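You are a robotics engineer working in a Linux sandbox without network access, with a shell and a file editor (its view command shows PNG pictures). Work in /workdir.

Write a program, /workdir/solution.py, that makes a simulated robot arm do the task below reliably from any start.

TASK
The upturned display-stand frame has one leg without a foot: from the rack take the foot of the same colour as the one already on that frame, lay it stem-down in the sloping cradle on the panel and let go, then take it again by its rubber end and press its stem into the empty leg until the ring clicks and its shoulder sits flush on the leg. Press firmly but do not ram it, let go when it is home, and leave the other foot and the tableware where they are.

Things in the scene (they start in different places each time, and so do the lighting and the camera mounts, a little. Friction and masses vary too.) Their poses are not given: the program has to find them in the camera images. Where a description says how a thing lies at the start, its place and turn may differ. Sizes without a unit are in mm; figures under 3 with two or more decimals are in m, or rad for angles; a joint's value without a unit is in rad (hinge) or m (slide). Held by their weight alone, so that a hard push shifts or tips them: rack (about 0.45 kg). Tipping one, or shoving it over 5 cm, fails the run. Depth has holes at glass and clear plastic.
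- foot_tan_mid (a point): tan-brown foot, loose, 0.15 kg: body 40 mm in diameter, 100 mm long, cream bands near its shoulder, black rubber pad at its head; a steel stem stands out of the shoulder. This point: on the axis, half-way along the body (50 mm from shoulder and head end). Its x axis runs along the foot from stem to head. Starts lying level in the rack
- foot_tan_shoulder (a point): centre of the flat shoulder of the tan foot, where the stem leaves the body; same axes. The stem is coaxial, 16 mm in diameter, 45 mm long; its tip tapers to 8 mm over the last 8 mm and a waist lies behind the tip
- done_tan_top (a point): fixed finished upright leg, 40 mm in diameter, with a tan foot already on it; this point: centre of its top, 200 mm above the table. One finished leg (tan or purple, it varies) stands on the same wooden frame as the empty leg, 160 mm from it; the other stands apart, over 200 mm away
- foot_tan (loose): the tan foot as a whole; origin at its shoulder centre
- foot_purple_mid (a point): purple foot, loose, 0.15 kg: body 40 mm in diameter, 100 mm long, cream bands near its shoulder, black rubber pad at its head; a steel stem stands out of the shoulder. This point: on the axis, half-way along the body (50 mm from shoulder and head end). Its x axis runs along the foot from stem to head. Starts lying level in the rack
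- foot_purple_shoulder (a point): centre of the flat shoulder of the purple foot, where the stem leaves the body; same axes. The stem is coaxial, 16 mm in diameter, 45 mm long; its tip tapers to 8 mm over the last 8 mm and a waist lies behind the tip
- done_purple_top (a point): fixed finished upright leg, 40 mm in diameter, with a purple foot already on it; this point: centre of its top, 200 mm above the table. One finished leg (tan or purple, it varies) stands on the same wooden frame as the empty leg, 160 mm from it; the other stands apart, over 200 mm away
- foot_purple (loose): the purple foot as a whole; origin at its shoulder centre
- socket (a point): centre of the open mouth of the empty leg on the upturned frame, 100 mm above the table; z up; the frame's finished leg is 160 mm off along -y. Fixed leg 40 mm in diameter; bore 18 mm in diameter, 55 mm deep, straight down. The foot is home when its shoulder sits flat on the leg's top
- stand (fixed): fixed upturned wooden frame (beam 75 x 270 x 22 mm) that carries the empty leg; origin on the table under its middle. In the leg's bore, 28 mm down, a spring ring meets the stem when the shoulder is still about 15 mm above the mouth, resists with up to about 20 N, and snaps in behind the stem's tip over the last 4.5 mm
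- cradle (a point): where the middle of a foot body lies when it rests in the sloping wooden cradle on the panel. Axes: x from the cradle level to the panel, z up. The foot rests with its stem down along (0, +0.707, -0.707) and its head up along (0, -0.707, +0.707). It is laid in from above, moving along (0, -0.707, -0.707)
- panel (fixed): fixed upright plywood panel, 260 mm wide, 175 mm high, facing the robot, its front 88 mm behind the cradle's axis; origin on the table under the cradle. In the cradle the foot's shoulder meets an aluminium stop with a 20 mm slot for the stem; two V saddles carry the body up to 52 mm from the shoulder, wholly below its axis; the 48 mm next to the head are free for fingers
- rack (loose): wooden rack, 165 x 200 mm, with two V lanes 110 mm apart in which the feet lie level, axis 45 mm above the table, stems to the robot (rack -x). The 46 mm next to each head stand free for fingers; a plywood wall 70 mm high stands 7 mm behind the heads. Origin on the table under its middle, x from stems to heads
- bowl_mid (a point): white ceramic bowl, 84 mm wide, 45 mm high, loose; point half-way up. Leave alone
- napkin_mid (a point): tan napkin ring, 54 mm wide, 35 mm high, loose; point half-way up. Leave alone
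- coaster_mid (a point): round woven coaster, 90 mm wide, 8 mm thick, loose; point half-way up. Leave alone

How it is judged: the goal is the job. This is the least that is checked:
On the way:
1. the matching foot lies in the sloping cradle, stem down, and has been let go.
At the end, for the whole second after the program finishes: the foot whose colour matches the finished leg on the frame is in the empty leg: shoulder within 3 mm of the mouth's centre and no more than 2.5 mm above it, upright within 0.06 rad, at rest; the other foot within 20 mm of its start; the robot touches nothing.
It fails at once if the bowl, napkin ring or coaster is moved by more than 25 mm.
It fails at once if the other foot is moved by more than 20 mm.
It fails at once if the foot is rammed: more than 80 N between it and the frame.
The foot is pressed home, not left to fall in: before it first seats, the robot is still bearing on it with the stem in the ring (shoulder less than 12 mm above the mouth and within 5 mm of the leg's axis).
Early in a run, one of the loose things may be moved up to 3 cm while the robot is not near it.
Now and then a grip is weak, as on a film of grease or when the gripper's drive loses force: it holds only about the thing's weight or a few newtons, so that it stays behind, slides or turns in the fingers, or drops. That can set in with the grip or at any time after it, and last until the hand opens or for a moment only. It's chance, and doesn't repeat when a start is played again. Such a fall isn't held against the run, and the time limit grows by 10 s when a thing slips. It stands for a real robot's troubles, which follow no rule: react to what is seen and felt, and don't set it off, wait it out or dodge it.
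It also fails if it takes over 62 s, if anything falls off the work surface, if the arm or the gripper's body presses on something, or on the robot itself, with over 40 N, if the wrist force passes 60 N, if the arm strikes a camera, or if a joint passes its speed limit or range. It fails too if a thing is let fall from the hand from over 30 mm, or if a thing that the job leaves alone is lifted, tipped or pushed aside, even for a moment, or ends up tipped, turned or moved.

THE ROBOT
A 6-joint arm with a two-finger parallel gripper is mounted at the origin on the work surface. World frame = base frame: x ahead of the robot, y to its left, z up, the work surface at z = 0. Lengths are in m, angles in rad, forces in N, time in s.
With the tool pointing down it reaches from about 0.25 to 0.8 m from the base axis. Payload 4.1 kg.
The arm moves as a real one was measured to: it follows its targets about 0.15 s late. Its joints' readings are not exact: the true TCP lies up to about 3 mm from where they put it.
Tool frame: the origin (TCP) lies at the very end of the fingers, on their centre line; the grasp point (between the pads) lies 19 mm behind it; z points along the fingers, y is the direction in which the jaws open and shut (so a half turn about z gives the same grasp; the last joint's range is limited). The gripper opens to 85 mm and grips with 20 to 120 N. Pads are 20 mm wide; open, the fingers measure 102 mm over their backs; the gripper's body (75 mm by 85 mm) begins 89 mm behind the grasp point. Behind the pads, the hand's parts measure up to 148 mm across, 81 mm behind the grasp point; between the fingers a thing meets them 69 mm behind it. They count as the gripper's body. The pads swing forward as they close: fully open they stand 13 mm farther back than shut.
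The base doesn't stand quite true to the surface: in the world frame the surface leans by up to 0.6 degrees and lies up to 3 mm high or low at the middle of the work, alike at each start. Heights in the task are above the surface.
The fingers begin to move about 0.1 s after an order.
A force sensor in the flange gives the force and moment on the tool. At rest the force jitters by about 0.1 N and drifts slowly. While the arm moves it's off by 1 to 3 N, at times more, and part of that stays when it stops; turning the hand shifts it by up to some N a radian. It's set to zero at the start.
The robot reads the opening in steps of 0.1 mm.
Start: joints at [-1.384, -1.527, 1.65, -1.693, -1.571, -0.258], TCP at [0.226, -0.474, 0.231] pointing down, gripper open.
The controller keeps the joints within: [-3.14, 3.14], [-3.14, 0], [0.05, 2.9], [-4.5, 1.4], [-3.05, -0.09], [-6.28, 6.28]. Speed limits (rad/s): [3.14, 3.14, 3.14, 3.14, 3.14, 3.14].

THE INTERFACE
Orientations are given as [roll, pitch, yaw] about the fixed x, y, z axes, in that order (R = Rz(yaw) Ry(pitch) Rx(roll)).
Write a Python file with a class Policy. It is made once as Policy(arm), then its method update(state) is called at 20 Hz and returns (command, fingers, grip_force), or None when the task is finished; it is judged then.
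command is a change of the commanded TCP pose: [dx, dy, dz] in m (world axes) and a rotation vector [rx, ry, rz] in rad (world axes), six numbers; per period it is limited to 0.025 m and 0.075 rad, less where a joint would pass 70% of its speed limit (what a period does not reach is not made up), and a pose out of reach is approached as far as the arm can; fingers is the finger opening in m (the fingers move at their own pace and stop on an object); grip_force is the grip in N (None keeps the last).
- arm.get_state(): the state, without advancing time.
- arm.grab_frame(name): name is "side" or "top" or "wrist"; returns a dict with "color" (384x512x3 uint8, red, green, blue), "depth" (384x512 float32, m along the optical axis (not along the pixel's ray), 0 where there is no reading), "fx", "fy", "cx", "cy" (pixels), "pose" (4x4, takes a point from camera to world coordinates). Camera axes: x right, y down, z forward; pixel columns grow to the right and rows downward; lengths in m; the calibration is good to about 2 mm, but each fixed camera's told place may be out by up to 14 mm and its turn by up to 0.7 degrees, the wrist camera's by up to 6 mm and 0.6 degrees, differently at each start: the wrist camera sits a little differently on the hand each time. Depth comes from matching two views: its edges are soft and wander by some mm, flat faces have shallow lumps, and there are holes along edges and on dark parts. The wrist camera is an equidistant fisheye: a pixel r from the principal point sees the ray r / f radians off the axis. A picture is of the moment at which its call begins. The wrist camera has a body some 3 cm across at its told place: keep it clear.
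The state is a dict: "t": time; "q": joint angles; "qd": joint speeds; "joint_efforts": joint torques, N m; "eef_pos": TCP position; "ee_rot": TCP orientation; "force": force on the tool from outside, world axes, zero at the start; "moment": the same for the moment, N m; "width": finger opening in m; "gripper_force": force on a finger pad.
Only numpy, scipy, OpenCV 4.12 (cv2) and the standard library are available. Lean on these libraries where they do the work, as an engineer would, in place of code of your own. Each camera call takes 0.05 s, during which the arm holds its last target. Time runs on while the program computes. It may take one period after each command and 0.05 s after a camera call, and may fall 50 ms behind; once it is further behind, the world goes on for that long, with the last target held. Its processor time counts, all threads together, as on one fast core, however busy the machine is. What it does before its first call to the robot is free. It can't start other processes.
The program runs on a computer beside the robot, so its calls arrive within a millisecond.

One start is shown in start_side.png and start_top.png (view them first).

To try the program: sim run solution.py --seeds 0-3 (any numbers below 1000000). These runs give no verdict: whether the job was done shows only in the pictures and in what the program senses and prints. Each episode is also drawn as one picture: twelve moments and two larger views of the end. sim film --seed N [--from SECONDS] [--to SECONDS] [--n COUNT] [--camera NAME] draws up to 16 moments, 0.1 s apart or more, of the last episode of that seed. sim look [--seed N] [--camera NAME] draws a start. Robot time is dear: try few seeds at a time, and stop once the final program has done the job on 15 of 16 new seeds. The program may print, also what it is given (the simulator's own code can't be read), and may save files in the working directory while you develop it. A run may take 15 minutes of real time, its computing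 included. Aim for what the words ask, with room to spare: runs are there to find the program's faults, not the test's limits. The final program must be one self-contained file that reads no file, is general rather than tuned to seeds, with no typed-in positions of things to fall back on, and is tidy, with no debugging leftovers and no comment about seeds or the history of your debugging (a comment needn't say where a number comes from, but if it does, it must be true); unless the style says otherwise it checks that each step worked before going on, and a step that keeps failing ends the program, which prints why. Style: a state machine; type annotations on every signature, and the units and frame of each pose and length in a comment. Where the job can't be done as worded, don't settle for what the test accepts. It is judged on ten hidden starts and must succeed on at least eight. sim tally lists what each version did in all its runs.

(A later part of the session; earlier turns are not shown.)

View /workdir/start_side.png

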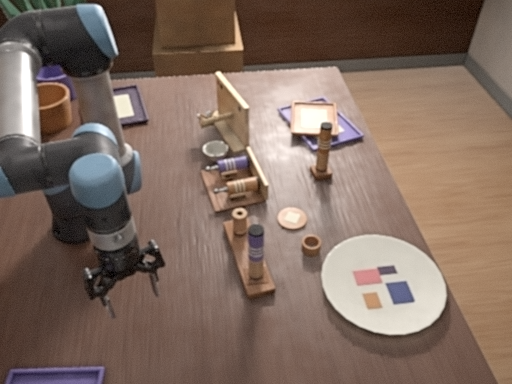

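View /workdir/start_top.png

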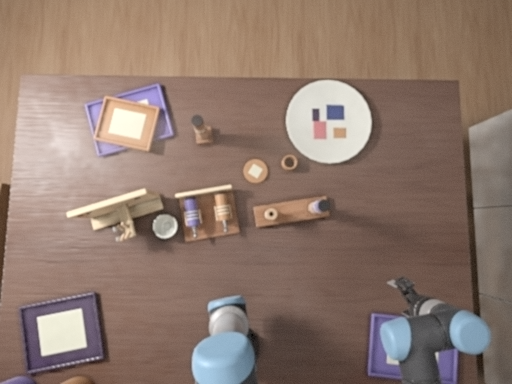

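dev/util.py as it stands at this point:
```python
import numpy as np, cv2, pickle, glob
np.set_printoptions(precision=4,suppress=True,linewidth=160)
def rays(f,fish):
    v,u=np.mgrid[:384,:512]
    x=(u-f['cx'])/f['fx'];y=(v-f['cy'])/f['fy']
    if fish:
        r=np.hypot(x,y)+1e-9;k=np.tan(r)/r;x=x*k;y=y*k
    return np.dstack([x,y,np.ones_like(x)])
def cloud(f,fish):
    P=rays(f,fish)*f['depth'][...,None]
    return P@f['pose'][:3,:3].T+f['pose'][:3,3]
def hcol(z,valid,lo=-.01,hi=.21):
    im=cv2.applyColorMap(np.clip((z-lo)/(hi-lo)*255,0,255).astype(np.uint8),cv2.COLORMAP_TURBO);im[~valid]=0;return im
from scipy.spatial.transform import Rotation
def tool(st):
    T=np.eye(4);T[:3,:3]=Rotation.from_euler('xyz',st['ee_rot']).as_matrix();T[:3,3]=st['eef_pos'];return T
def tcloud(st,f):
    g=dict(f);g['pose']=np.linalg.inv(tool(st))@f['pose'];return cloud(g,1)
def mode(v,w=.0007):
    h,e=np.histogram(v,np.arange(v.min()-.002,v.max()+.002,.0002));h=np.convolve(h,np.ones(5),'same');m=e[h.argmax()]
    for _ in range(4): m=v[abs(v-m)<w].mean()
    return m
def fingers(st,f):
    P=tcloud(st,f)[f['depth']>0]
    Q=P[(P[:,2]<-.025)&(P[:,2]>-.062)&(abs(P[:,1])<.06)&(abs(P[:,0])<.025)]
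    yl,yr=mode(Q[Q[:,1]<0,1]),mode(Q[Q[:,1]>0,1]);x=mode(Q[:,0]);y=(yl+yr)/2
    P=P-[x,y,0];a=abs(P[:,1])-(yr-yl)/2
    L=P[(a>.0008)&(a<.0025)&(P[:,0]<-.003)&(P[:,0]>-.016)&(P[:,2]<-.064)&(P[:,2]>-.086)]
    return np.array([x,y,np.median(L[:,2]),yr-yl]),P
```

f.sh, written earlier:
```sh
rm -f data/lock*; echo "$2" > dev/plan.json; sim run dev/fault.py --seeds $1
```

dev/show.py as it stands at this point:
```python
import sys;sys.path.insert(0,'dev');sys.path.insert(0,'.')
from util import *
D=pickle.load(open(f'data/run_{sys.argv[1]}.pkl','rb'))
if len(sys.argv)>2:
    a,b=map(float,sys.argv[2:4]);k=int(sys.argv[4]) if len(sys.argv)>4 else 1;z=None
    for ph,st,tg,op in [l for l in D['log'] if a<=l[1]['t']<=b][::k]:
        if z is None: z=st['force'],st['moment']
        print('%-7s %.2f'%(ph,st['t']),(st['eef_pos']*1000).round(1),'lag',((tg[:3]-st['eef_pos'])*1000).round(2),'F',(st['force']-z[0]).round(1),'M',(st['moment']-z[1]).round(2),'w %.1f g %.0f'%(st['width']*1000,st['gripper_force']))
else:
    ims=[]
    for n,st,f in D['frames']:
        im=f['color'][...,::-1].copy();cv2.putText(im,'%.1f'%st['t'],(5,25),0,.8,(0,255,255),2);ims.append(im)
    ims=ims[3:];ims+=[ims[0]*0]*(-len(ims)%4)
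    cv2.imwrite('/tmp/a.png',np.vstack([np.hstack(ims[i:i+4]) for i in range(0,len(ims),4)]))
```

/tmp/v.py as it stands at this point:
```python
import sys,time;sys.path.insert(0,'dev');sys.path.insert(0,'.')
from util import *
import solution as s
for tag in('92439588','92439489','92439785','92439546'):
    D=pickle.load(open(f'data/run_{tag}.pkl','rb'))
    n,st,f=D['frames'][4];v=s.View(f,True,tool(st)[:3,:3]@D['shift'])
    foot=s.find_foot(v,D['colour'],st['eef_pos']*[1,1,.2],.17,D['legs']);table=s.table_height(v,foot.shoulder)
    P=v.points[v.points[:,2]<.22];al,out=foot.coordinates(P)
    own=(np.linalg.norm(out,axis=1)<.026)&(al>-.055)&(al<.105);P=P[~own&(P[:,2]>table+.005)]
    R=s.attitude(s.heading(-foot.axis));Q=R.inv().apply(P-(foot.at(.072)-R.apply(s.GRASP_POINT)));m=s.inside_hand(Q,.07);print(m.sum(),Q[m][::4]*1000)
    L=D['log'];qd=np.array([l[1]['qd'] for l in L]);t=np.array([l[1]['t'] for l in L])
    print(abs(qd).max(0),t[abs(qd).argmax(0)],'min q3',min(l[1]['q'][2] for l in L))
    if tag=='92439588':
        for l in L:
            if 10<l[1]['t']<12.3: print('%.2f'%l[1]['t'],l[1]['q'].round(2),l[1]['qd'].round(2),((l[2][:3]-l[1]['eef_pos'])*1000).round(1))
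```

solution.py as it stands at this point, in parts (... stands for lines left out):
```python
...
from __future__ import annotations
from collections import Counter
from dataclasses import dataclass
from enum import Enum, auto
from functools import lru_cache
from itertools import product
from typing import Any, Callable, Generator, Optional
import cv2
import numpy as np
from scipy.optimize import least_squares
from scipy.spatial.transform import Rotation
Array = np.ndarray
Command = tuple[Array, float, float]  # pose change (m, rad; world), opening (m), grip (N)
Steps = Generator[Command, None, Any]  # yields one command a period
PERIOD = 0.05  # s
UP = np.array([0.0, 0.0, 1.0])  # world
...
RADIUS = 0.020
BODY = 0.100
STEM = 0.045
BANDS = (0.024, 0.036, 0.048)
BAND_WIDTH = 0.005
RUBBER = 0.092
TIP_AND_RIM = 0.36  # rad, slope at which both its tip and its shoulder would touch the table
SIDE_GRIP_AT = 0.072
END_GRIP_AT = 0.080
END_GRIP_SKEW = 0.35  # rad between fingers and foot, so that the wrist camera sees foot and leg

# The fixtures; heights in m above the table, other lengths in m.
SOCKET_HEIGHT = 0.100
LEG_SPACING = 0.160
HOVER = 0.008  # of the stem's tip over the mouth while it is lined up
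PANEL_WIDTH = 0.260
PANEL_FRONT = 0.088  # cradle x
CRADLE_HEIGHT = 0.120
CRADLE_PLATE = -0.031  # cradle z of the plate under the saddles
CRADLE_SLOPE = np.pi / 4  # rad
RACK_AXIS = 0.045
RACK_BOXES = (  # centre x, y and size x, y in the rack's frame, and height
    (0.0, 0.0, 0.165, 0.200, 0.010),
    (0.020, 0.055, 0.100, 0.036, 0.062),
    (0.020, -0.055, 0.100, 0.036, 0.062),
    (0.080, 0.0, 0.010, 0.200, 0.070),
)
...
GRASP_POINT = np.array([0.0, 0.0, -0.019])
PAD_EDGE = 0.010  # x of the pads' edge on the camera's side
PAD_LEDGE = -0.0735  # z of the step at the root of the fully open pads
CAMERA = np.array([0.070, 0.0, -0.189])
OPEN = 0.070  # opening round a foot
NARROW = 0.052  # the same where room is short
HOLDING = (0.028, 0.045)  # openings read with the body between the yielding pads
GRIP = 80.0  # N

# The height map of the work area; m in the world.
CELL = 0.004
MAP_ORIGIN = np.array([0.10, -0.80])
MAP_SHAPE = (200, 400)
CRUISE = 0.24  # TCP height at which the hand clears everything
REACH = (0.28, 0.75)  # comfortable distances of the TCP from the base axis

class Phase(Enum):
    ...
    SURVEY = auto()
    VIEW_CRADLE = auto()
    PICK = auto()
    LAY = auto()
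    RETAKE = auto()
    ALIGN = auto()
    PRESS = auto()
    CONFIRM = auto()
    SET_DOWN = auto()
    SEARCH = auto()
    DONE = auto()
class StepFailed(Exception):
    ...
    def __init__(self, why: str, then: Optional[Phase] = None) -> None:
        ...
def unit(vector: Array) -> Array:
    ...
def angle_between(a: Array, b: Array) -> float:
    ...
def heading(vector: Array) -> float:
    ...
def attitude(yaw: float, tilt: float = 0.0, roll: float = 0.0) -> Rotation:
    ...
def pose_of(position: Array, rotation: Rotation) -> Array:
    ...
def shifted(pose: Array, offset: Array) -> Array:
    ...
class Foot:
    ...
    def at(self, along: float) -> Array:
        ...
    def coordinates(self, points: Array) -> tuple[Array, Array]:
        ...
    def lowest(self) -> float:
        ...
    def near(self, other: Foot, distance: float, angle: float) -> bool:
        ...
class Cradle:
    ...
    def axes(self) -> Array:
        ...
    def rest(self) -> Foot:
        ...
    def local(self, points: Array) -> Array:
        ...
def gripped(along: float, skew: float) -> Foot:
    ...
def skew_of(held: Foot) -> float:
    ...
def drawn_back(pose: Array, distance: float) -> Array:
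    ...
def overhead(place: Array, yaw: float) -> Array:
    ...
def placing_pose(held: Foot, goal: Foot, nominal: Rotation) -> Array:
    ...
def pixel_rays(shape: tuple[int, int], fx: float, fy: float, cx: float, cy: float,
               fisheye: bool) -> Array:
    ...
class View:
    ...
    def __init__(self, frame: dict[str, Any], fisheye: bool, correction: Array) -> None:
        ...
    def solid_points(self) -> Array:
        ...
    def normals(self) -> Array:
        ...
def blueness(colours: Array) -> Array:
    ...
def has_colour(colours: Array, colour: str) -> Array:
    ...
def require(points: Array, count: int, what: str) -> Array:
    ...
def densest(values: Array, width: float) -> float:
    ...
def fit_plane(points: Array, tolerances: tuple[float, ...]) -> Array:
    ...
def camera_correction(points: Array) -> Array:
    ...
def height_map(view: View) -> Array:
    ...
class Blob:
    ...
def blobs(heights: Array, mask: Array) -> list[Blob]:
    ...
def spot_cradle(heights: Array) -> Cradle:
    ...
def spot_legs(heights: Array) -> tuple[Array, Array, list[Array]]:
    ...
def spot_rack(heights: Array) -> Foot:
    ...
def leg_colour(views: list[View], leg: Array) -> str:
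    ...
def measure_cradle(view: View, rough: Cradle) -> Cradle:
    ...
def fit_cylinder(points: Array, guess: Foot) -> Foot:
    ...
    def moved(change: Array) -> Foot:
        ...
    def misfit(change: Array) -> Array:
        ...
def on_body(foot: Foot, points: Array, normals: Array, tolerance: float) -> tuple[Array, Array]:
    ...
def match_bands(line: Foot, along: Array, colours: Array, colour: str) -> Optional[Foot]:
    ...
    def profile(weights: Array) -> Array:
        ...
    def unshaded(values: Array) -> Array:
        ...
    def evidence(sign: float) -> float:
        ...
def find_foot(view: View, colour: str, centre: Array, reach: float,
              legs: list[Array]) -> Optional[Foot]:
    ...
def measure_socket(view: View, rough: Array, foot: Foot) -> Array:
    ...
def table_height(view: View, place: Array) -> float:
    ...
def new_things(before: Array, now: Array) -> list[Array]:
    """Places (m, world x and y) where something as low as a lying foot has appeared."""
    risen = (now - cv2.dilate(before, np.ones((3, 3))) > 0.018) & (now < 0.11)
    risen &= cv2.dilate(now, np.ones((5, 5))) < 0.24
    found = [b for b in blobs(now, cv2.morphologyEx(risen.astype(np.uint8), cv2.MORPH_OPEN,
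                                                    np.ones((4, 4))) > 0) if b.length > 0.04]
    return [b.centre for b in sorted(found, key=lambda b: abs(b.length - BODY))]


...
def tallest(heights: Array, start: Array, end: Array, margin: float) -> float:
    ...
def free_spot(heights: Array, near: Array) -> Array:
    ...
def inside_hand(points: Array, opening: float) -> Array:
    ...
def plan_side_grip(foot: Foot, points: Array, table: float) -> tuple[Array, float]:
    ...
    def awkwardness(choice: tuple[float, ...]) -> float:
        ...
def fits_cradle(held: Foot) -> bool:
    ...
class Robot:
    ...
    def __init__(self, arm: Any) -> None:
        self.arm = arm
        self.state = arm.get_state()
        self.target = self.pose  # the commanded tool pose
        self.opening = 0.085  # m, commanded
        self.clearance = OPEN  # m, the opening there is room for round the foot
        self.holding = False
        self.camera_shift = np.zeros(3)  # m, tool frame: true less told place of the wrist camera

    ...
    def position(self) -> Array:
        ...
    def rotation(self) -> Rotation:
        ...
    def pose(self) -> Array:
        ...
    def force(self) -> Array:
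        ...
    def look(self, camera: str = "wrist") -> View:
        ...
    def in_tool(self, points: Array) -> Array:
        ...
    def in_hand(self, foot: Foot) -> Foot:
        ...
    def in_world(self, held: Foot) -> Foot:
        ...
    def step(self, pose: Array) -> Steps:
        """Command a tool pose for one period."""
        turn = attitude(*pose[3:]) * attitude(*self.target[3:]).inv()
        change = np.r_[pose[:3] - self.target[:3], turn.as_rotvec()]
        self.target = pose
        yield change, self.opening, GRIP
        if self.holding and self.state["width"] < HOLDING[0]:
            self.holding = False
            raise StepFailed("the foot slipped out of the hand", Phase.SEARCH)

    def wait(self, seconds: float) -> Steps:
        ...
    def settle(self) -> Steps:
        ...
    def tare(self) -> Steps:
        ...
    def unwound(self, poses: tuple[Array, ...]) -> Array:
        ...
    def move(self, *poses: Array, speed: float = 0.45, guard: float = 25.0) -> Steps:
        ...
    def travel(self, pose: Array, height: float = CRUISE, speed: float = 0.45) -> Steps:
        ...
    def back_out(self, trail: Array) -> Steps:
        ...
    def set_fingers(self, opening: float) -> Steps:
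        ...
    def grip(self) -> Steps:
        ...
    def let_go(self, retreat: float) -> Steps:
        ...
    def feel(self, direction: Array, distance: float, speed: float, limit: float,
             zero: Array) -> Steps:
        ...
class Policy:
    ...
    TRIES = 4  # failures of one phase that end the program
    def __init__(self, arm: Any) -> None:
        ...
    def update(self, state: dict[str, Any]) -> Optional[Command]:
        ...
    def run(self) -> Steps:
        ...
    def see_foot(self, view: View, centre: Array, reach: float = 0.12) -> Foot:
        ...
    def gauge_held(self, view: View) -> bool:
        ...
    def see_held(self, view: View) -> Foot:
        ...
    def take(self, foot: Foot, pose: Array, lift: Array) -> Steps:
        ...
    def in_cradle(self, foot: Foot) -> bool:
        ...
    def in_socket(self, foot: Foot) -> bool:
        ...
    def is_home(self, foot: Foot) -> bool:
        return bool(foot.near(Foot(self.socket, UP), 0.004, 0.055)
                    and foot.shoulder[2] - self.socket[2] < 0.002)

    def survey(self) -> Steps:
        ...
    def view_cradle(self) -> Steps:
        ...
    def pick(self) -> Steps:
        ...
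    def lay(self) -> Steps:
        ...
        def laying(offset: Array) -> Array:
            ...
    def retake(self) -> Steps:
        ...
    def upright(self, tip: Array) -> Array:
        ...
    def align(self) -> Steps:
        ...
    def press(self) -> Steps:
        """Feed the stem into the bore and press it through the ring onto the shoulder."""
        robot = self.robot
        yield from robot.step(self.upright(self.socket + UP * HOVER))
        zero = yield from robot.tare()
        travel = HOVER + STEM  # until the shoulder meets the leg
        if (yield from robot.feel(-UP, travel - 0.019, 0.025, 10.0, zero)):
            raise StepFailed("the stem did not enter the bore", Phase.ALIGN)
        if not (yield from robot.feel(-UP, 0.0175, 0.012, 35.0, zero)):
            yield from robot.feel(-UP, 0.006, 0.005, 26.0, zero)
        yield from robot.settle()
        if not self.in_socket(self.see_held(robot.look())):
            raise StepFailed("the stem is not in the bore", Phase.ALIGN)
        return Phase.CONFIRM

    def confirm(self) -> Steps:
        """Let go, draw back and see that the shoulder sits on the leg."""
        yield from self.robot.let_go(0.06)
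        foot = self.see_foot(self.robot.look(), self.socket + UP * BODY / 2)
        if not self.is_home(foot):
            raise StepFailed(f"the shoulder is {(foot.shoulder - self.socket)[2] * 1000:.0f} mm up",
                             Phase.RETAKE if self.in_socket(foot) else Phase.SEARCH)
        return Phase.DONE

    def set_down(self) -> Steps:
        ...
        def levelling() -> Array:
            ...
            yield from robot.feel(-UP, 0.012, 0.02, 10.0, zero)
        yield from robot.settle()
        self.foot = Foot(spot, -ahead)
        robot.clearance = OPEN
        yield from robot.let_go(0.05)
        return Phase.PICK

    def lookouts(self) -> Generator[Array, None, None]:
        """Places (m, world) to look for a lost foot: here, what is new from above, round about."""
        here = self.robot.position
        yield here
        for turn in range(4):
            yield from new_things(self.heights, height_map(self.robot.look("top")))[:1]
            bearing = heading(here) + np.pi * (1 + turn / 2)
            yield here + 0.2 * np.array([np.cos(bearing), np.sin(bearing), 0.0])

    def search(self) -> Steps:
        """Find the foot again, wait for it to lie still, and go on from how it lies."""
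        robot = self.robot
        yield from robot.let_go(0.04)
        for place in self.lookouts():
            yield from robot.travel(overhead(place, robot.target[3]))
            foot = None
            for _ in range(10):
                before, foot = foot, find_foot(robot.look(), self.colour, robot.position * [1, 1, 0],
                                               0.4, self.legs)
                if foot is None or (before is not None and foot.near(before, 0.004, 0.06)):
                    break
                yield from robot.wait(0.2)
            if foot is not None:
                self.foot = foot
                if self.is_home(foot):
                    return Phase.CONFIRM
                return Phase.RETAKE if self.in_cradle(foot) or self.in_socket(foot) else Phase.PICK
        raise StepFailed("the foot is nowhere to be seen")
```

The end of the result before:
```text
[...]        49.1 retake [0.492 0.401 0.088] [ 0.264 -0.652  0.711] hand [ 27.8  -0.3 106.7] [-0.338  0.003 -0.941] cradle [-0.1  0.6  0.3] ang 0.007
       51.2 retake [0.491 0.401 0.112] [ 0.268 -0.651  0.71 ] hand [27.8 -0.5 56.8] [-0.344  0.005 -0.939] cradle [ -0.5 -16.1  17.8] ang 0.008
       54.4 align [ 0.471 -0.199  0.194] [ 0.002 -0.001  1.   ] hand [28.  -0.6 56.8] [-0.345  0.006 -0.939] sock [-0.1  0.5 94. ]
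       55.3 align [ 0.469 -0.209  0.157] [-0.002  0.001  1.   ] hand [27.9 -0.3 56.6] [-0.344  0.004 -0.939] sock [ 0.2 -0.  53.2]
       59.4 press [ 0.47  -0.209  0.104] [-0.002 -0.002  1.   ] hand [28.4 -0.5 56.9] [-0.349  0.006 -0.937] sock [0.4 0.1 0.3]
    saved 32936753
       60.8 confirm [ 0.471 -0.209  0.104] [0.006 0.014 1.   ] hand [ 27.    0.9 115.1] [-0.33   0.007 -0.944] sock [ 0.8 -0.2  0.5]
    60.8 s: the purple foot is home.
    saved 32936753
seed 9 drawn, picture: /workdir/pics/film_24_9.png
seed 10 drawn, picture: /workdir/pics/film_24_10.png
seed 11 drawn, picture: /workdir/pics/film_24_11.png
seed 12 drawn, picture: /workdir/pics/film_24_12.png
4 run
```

```bash
cd /workdir; cat > dev/fr.py <<'E'
import sys;sys.path.insert(0,'dev');sys.path.insert(0,'.')
from util import *
D=pickle.load(open(f'data/run_{sys.argv[1]}.pkl','rb'));a,b=map(float,sys.argv[2:4]);ims=[]
for n,st,f in D['frames']:
    if a<=st['t']<=b:
        im=f['color'][...,::-1].copy();cv2.putText(im,'%.1f'%st['t'],(5,25),0,.8,(0,255,255),2);ims.append(im)
ims=ims[:16];ims+=[ims[0]*0]*(-len(ims)%4)
cv2.imwrite(sys.argv[4],np.vstack([np.hstack(ims[i:i+4]) for i in range(0,len(ims),4)]))
E
python3 dev/fr.py 32930675 11 20 /tmp/a.png; python3 dev/fr.py 32936753 24 40 /tmp/b.png
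```

View /tmp/a.png

View /tmp/b.png

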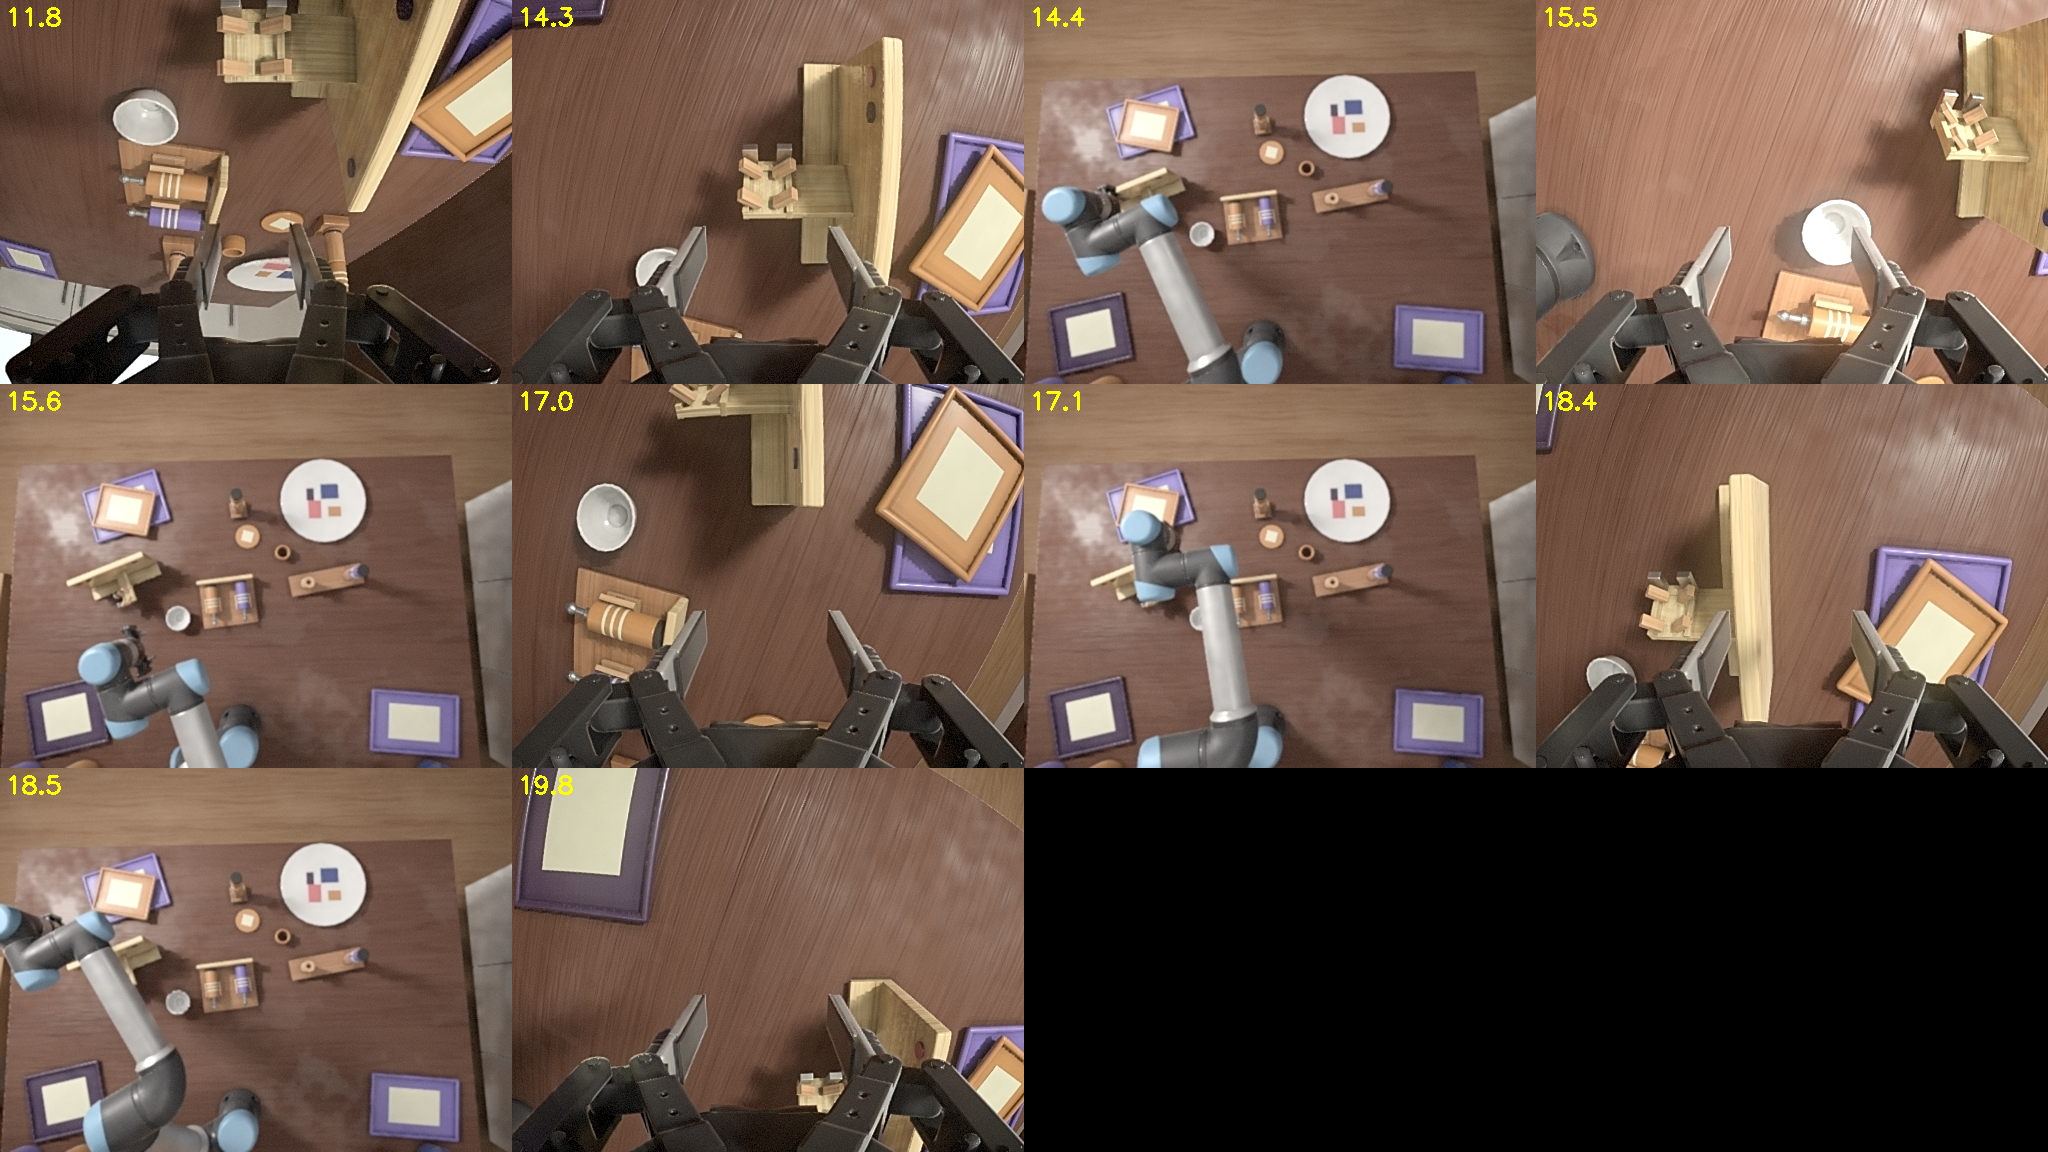

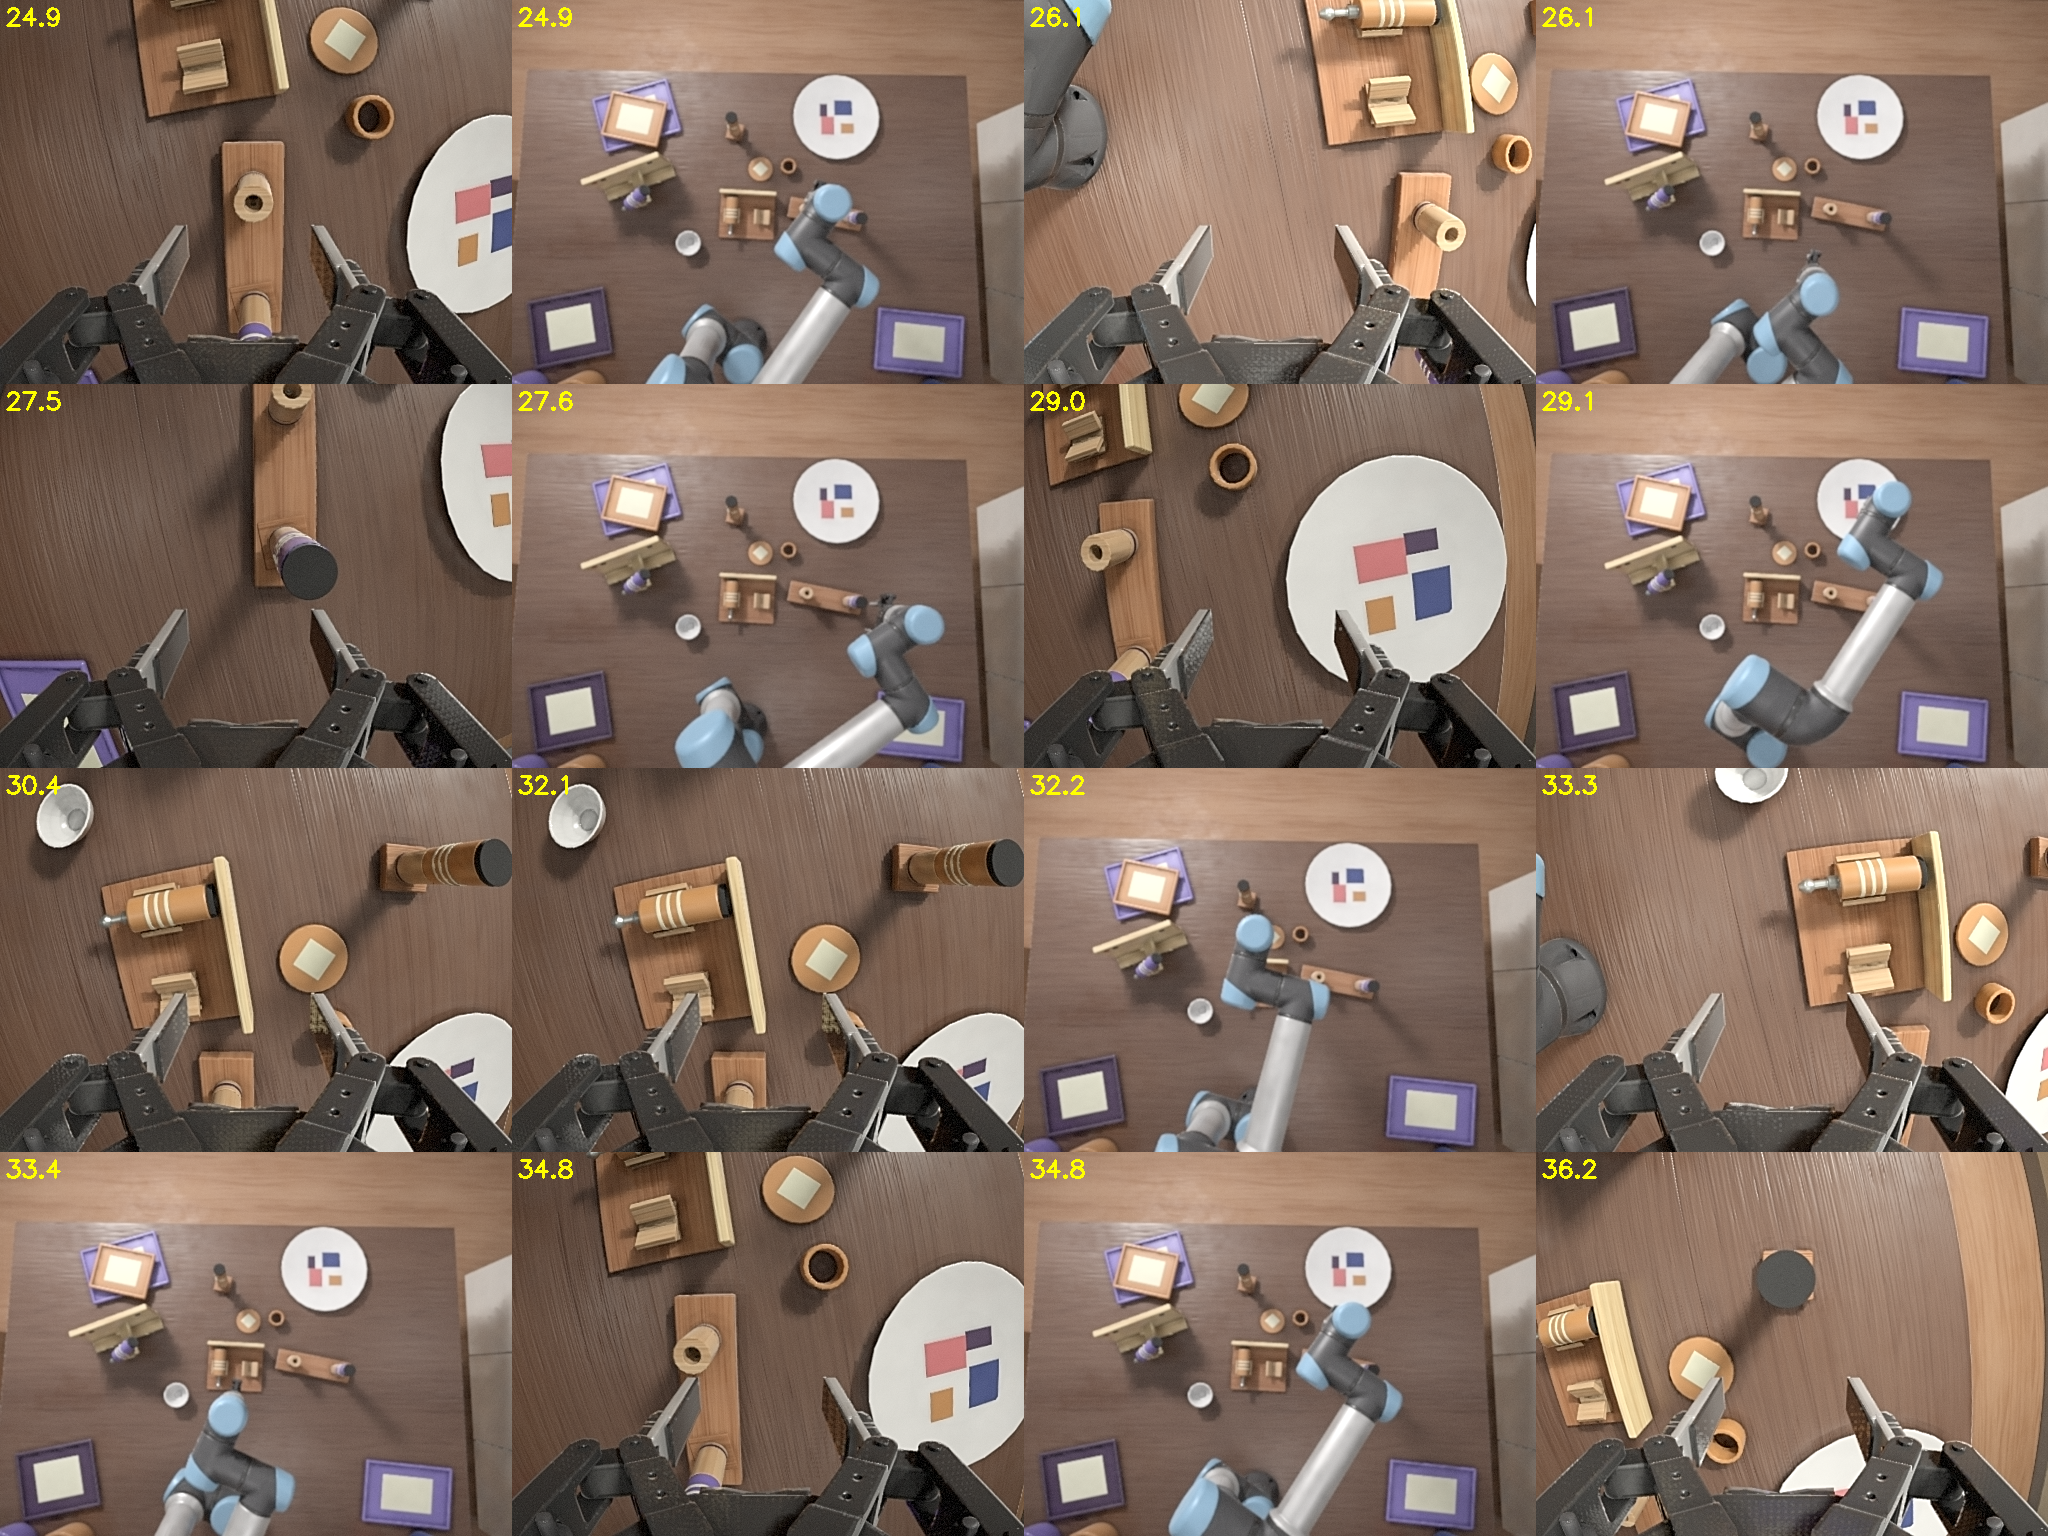

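```bash
cd /workdir; python3 - <<'E'
t=open('solution.py').read()
def rep(a,b):
    global t
    assert t.count(a)==1,a
    t=t.replace(a,b)
rep('''        if self.holding and self.state["width"] < HOLDING[0]:
''','''        self.slack = self.slack + PERIOD if self.state["gripper_force"] < 0.2 else 0.0
        if self.holding and (self.state["width"] < HOLDING[0] or self.slack > 0.3):
''')
rep('''        self.holding = False
        self.camera_shift''','''        self.holding = False
        self.slack = 0.0  # s for which the pads have borne no force
        self.camera_shift''')
rep("> 0.018) & (now < 0.11)","> 0.018) & (now < 0.17)")
rep("cv2.dilate(now, np.ones((5, 5))) < 0.24\n","cv2.dilate(now, np.ones((5, 5))) < 0.22  # not the fringe of the arm\n")
a=t.index("    def lookouts(");b=t.index("    def search(")
t=t[:a]+'''    def lookouts(self) -> Generator[Array, None, None]:
        """Places (m, world x and y) to look for a lost foot, the likeliest first.

        Whatever has newly appeared to the top camera goes before the next place on the list.
        """
        here, last_seen = self.robot.position[:2], self.foot.at(BODY / 2)[:2]
        around = [here + step for step in ([-0.2, 0.0], [0.0, 0.22], [0.0, -0.22], [0.2, 0.0])]
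        visited = [here]
        yield here
        for planned in (last_seen, (here + last_seen) / 2, *around, self.cradle.centre[:2]):
            for place in (*new_things(self.heights, height_map(self.robot.look("top")))[:1], planned):
                if np.linalg.norm(np.array(visited) - place, axis=1).min() > 0.07:
                    visited.append(place)
                    yield place

'''+t[b:]
a=t.index("        travel = HOVER + STEM");b=t.index("    def confirm(")
t=t[:a]+'''        gap = 0.019  # m from shoulder to leg, with the stem just short of the ring
        if (yield from robot.feel(-UP, HOVER + STEM - gap, 0.025, 10.0, zero)):
            raise StepFailed("the stem did not enter the bore", Phase.ALIGN)
        for _ in range(2):
            firm = ((yield from robot.feel(-UP, gap - 0.0015, 0.012, RING_LIMIT, zero))
                    or (yield from robot.feel(-UP, 0.006, 0.005, SEAT_FORCE, zero)))
            yield from robot.settle()
            foot = self.see_held(robot.look())
            gap = foot.shoulder[2] - self.socket[2]
            if not self.in_socket(foot) or (firm and gap > FLUSH):
                raise StepFailed(f"the stem stuck with the shoulder {gap * 1000:.0f} mm up",
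                                 Phase.ALIGN)
            room_to_slide = self.held.coordinates(GRASP_POINT)[0] - gap > BODY / 2
            if gap <= FLUSH or not room_to_slide:
                break
        return Phase.CONFIRM

'''+t[b:]
rep("- self.socket[2] < 0.002)","- self.socket[2] <= FLUSH)")
rep("HOVER = 0.008  # of the stem's tip over the mouth while it is lined up\n","")
rep("# The height map of","""# Pressing home.
HOVER = 0.008  # m, of the stem's tip over the mouth while it is lined up
FLUSH = 0.002  # m, largest measured gap under the shoulder of a foot that is home
RING_LIMIT = 35.0  # N, the most spent on passing the ring
SEAT_FORCE = 26.0  # N, with which the shoulder is pressed onto the leg

# The height map of""")
open('solution.py','w').write(t)
E
cat > /tmp/v.py <<'E'
import sys,time;sys.path.insert(0,'dev');sys.path.insert(0,'.')
from util import *
import solution as s
for tag in('32930675','32936753','32947975','03738694'):
    D=pickle.load(open(f'data/run_{tag}.pkl','rb'));T=[(st['t'],s.height_map(s.View(f,False,np.zeros(3)))) for n,st,f in D['frames'] if n=='top']
    print(tag,D['cradle'],s.free_spot(T[0][1],D['cradle']['centre']*[1,1,0]),s.free_spot(T[0][1],D['socket']*[1,1,0]))
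    for t,H in T[1:9]: print('  %.1f'%t,s.new_things(T[0][1],H))
E
python3 /tmp/v.py; sh dev/f.sh 13-16 '[["lay",0.9,0.0398,99],["align",0.3,0.0400,0.45],["lay",1.2,0.0400,0.4],["press",0.5,0.0403,99]]'
```

```text
32930675 {'centre': array([0.4696, 0.388 , 0.1239]), 'yaw': 0.37302265145718055} [0.2539 0.3955 0.    ] [0.2447 0.2061 0.    ]
  14.4 []
  15.6 []
  17.1 []
  18.5 []
  21.5 []
  22.7 []
  24.2 []
  25.6 []
32936753 {'centre': array([0.5051, 0.3676, 0.1239]), 'yaw': 0.38088389899117975} [0.2539 0.3955 0.    ] [0.1567 0.244  0.    ]
  24.9 [array([0.5195, 0.3626])]
  26.1 [array([0.5212, 0.3638])]
  27.6 [array([0.5211, 0.3613])]
  29.1 [array([0.522 , 0.3618])]
  32.2 [array([0.5204, 0.3632])]
  33.4 [array([0.5216, 0.3649])]
  34.8 [array([0.5231, 0.365 ])]
  36.3 [array([0.5092, 0.3867])]
32947975 {'centre': array([0.4277, 0.2772, 0.1241]), 'yaw': 0.14151193462722442} [0.1567 0.244  0.    ] [0.1567 0.244  0.    ]
  14.6 [array([ 0.5199, -0.0057])]
03738694 {'centre': array([0.5284, 0.3674, 0.1233]), 'yaw': 0.21907600489978518} [0.2677 0.2255 0.    ] [0.2641 0.1807 0.    ]
seed 13: stopped at 35.28 s: the arm or the gripper's body pressed on something with over 40 N (gripper body on foot_tan_c0) (35.28 s, 0.28 s of it while the program computed)
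  peaks (forces smoothed over 0.04 s; joint_speed as a share of its limit): {'wrist_N': 32.97, 'joint_speed': 0.59}
  printed:
    FAULT ['press', 0.5, 0.0403, 99]
       5.1 pick [ 0.45  -0.057  0.049] [ 0.998 -0.063 -0.017] hand [ 71.9 -62.7 191.2] [-0.998 -0.062  0.017] 
       6.7 pick [ 0.451 -0.056  0.049] [ 0.998 -0.061 -0.014] hand [71.3  0.3 30.8] [-1.     0.002 -0.003] 
       8.8 pick [ 0.451 -0.056  0.073] [ 0.998 -0.059 -0.015] hand [ 71.8  -0.1 -18. ] [-1.     0.004 -0.002] 
       11.7 lay [0.468 0.341 0.209] [ 0.281 -0.65   0.707] hand [ 71.8  -0.2 -18.1] [-1.     0.004 -0.002] cradle [ -0.1 -86.8  84.8] ang 0.001
       12.7 lay [0.459 0.36  0.111] [ 0.28  -0.649  0.707] hand [ 72.   -0.2 -18. ] [-1.     0.005 -0.002] cradle [-0.1 -1.9 30. ] ang 0.001
       14.4 lay [0.467 0.341 0.091] [ 0.287 -0.661  0.693] hand [ 71.5  -0.4 -19.4] [-1.     0.007  0.017] cradle [-0.3 -2.4  0.3] ang 0.019
       17.3 retake [0.467 0.342 0.089] [ 0.277 -0.651  0.706] hand [ 28.2  -0.7 105.8] [-0.345 -0.003 -0.939] cradle [-0.8 -0.   0.6] ang 0.003
       19.4 retake [0.466 0.343 0.113] [ 0.281 -0.654  0.703] hand [27.8  0.  57.2] [-0.348  0.002 -0.938] cradle [ -0.7 -16.4  17.8] ang 0.006
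       22.4 align [ 0.582 -0.218  0.192] [-0.005 -0.003  1.   ] hand [27.9  0.3 56.7] [-0.351 -0.002 -0.936] sock [ 0.1  0.7 92. ]
       23.3 align [ 0.569 -0.227  0.155] [0.001 0.001 1.   ] hand [27.9  0.3 57.1] [-0.35  -0.001 -0.937] sock [-0.1  0.  52.7]
       fault on at 23.8
       24.0 !! grip force fell to 1.3
    24.3 s, PRESS: the foot slipped out of the hand
    saved 53297213
       29.8 pick [ 0.551 -0.221  0.164] [ 0.178 -0.093 -0.98 ] hand [-164.2   22.2   76. ] [ 0.065 -0.19   0.98 ] 
       32.5 pick [ 0.561 -0.224  0.118] [-0.169  0.095  0.981] hand [18.6  1.5 14.4] [ 0.76   0.006 -0.65 ] 
seed 14: ran (45.63 s, 0.43 s of it while the program computed)
  peaks (forces smoothed over 0.04 s; joint_speed as a share of its limit): {'wrist_N': 29.12, 'joint_speed': 0.57}
  printed:
    FAULT ['align', 0.3, 0.04, 0.45]
       5.2 pick [0.482 0.02  0.049] [ 1.    -0.021 -0.014] hand [ 52.1 -70.4 191.2] [-1.    -0.021  0.014] 
       6.7 pick [0.482 0.021 0.048] [ 1.    -0.012 -0.009] hand [72.1  0.9 31.6] [-1.     0.009 -0.005] 
       8.8 pick [0.482 0.021 0.072] [ 1.    -0.025 -0.011] hand [ 72.1   0.1 -18.1] [-1.    -0.004 -0.003] 
       11.8 lay [0.452 0.404 0.209] [ 0.016 -0.709  0.706] hand [ 72.   -0.  -18.2] [-1.    -0.002 -0.001] cradle [ -0.  -86.8  84.7] ang 0.003
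       12.9 lay [0.452 0.425 0.11 ] [ 0.012 -0.707  0.707] hand [ 72.1   0.1 -18.2] [-1.    -0.003 -0.   ] cradle [-0.1 -2.1 30. ] ang 0.001
       14.6 lay [0.453 0.404 0.09 ] [ 0.013 -0.71   0.705] hand [ 71.9   0.1 -18.4] [-1.    -0.003  0.003] cradle [ 0.3 -2.1  1. ] ang 0.004
       17.4 retake [0.452 0.405 0.088] [ 0.019 -0.705  0.709] hand [ 28.1  -0.6 106.2] [-0.341  0.006 -0.94 ] cradle [-0.3  0.3  0.6] ang 0.007
       19.5 retake [0.452 0.406 0.112] [ 0.02  -0.708  0.706] hand [27.9 -0.1 57.1] [-0.347  0.001 -0.938] cradle [ -0.4 -16.1  17.9] ang 0.007
       fault on at 19.8
       19.9 !! grip force fell to 4.1
    20.4 s, ALIGN: the foot slipped out of the hand
    saved 53291415
       23.4 pick [0.455 0.394 0.095] [-0.101 -0.619  0.779] hand [ 31.6   0.  144.5] [-0.627 -0.001 -0.779] 
       24.3 pick [0.456 0.394 0.095] [-0.104 -0.617  0.78 ] hand [55.3  0.4 77.6] [-0.764 -0.003 -0.645] 
       26.4 pick [0.455 0.393 0.12 ] [-0.099 -0.616  0.781] hand [54.5 -0.1 27.9] [-0.763  0.001 -0.647] 
       27.5 lay [0.453 0.403 0.209] [ 0.01  -0.707  0.707] hand [54.4  0.1 27.8] [-0.763 -0.002 -0.646] cradle [ -0.  -86.9  84.7] ang 0.003
       28.6 lay [0.452 0.425 0.11 ] [ 0.017 -0.707  0.707] hand [54.9 -0.1 28.3] [-0.763  0.001 -0.646] cradle [-0.1 -1.4 29.9] ang 0.004
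       30.2 lay [0.453 0.404 0.09 ] [ 0.012 -0.714  0.7  ] hand [55.4 -0.1 27.8] [-0.768  0.001 -0.64 ] cradle [ 0.1 -1.9  0.4] ang 0.010
       32.5 retake [0.452 0.405 0.088] [ 0.019 -0.706  0.708] hand [ 28.   -0.5 105.9] [-0.342  0.006 -0.94 ] cradle [-0.2 -0.   0.6] ang 0.006
       34.5 retake [0.452 0.406 0.112] [ 0.022 -0.708  0.705] hand [27.8 -0.3 56.8] [-0.346  0.003 -0.938] cradle [ -0.4 -16.7  17.9] ang 0.009
       37.6 align [ 0.532 -0.192  0.191] [-0.006 -0.002  1.   ] hand [28.  0. 57.] [-0.347 -0.003 -0.938] sock [ 0.1  0.5 90.9]
       38.5 align [ 0.532 -0.202  0.156] [-0.    -0.002  1.   ] hand [27.9  0.3 56.6] [-0.348 -0.004 -0.938] sock [ 0.1  0.3 53.5]
       42.7 press [ 0.533 -0.202  0.103] [ 0.004 -0.005  1.   ] hand [28.7 -0.2 56.6] [-0.357  0.002 -0.934] sock [ 0.3  0.3 -0.1]
       44.2 confirm [ 0.534 -0.202  0.103] [0.002 0.003 1.   ] hand [ 26.9   1.2 114.5] [-0.345 -0.002 -0.938] sock [0.8 0.4 0.2]
    44.2 s: the tan foot is home.
    saved 53291415
seed 15: ran (31.74 s, 0.24 s of it while the program computed)
  peaks (forces smoothed over 0.04 s; joint_speed as a share of its limit): {'wrist_N': 26.77, 'joint_speed': 0.57}
  printed:
    FAULT ['lay', 0.9, 0.0398, 99]
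       5.3 pick [0.549 0.157 0.047] [0.987 0.161 0.004] hand [ 51.2  50.1 192.7] [-0.999 -0.038 -0.004] 
       6.8 pick [0.548 0.158 0.048] [0.989 0.15  0.003] hand [73.6  1.6 30.8] [-1.    -0.011  0.001] 
       8.9 pick [0.547 0.158 0.071] [0.988 0.152 0.003] hand [ 72.3   0.5 -18.2] [-1.    -0.009  0.002] 
       fault on at 9.8
       9.9 !! grip force fell to 7.6
       11.6 lay [0.53  0.35  0.194] [-0.131  0.438  0.889] hand [21.9 -0.8 54.1] [-0.307  0.011 -0.952] cradle [  -0.2 -102.5   60. ] ang 1.260
       13.4 lay [0.503 0.433 0.209] [ 0.223 -0.668  0.71 ] hand [21.5 -0.8 54.3] [-0.304  0.011 -0.953] cradle [ -0.1 -86.7  84.4] ang 0.004
       14.5 lay [0.496 0.453 0.111] [ 0.222 -0.673  0.705] hand [21.6 -0.6 54.3] [-0.306  0.008 -0.952] cradle [-0.1 -2.1 30. ] ang 0.004
       16.1 lay [0.502 0.435 0.091] [ 0.234 -0.695  0.68 ] hand [24.9 -0.7 53.8] [-0.342  0.01  -0.94 ] cradle [ 0.1 -1.4  1. ] ang 0.038
       17.7 retake [0.502 0.435 0.087] [ 0.216 -0.665  0.715] hand [ 27.8   0.  107.2] [-0.332 -0.005 -0.943] cradle [-0.2  1.3  0.5] ang 0.012
       19.8 retake [0.502 0.436 0.112] [ 0.222 -0.663  0.715] hand [28.1 -0.5 56.6] [-0.343  0.006 -0.939] cradle [ -0.4 -15.5  18.4] ang 0.011
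       23.8 align [ 0.638 -0.142  0.192] [ 0.004 -0.     1.   ] hand [28.5 -0.5 57.1] [-0.345  0.004 -0.939] sock [-0.4  0.2 91.8]
       24.7 align [ 0.638 -0.148  0.156] [-0.003 -0.001  1.   ] hand [28.3 -0.5 57. ] [-0.342  0.006 -0.94 ] sock [-0.   0.2 53.3]
       28.9 press [ 0.638 -0.149  0.103] [-0.003  0.004  1.   ] hand [28.4 -0.6 56.8] [-0.345  0.008 -0.939] sock [ 0.3 -0.4  0.3]
       30.3 confirm [ 0.637 -0.148  0.103] [ 0.    -0.003  1.   ] hand [ 27.4  -0.9 115. ] [-0.34   0.004 -0.94 ] sock [-0.2  0.   0.2]
    30.3 s: the purple foot is home.
    saved 53289734
seed 16: stopped at 15.87 s: the force at the wrist passed 60 N (15.87 s, 0.2 s of it while the program computed)
  peaks (forces smoothed over 0.04 s; joint_speed as a share of its limit): {'wrist_N': 61.9, 'joint_speed': 0.6}
  printed:
    FAULT ['lay', 1.2, 0.04, 0.4]
       5.2 pick [0.441 0.113 0.048] [ 0.981  0.195 -0.004] hand [ 44.9  65.3 191.6] [-1.    -0.004  0.004] 
       6.7 pick [0.441 0.113 0.049] [ 0.981  0.196 -0.006] hand [71.9 -0.4 31. ] [-1.     0.001  0.001] 
       8.9 pick [0.44  0.113 0.072] [ 0.981  0.195 -0.004] hand [ 72.5   0.  -18. ] [-1.  0. -0.] 
       fault on at 10.1
       10.2 !! grip force fell to 6.2
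    10.6 s, LAY: the foot slipped out of the hand
    saved 53294160
       14.4 pick [0.481 0.258 0.023] [ 1.    -0.005 -0.001] hand [ 50.2   0.5 216.6] [-1.    -0.001  0.001] 
seed 13 drawn, picture: /workdir/pics/film_28_13.png
seed 14 drawn, picture: /workdir/pics/film_28_14.png
seed 15 drawn, picture: /workdir/pics/film_28_15.png
seed 16 drawn, picture: /workdir/pics/film_28_16.png
4 run
```

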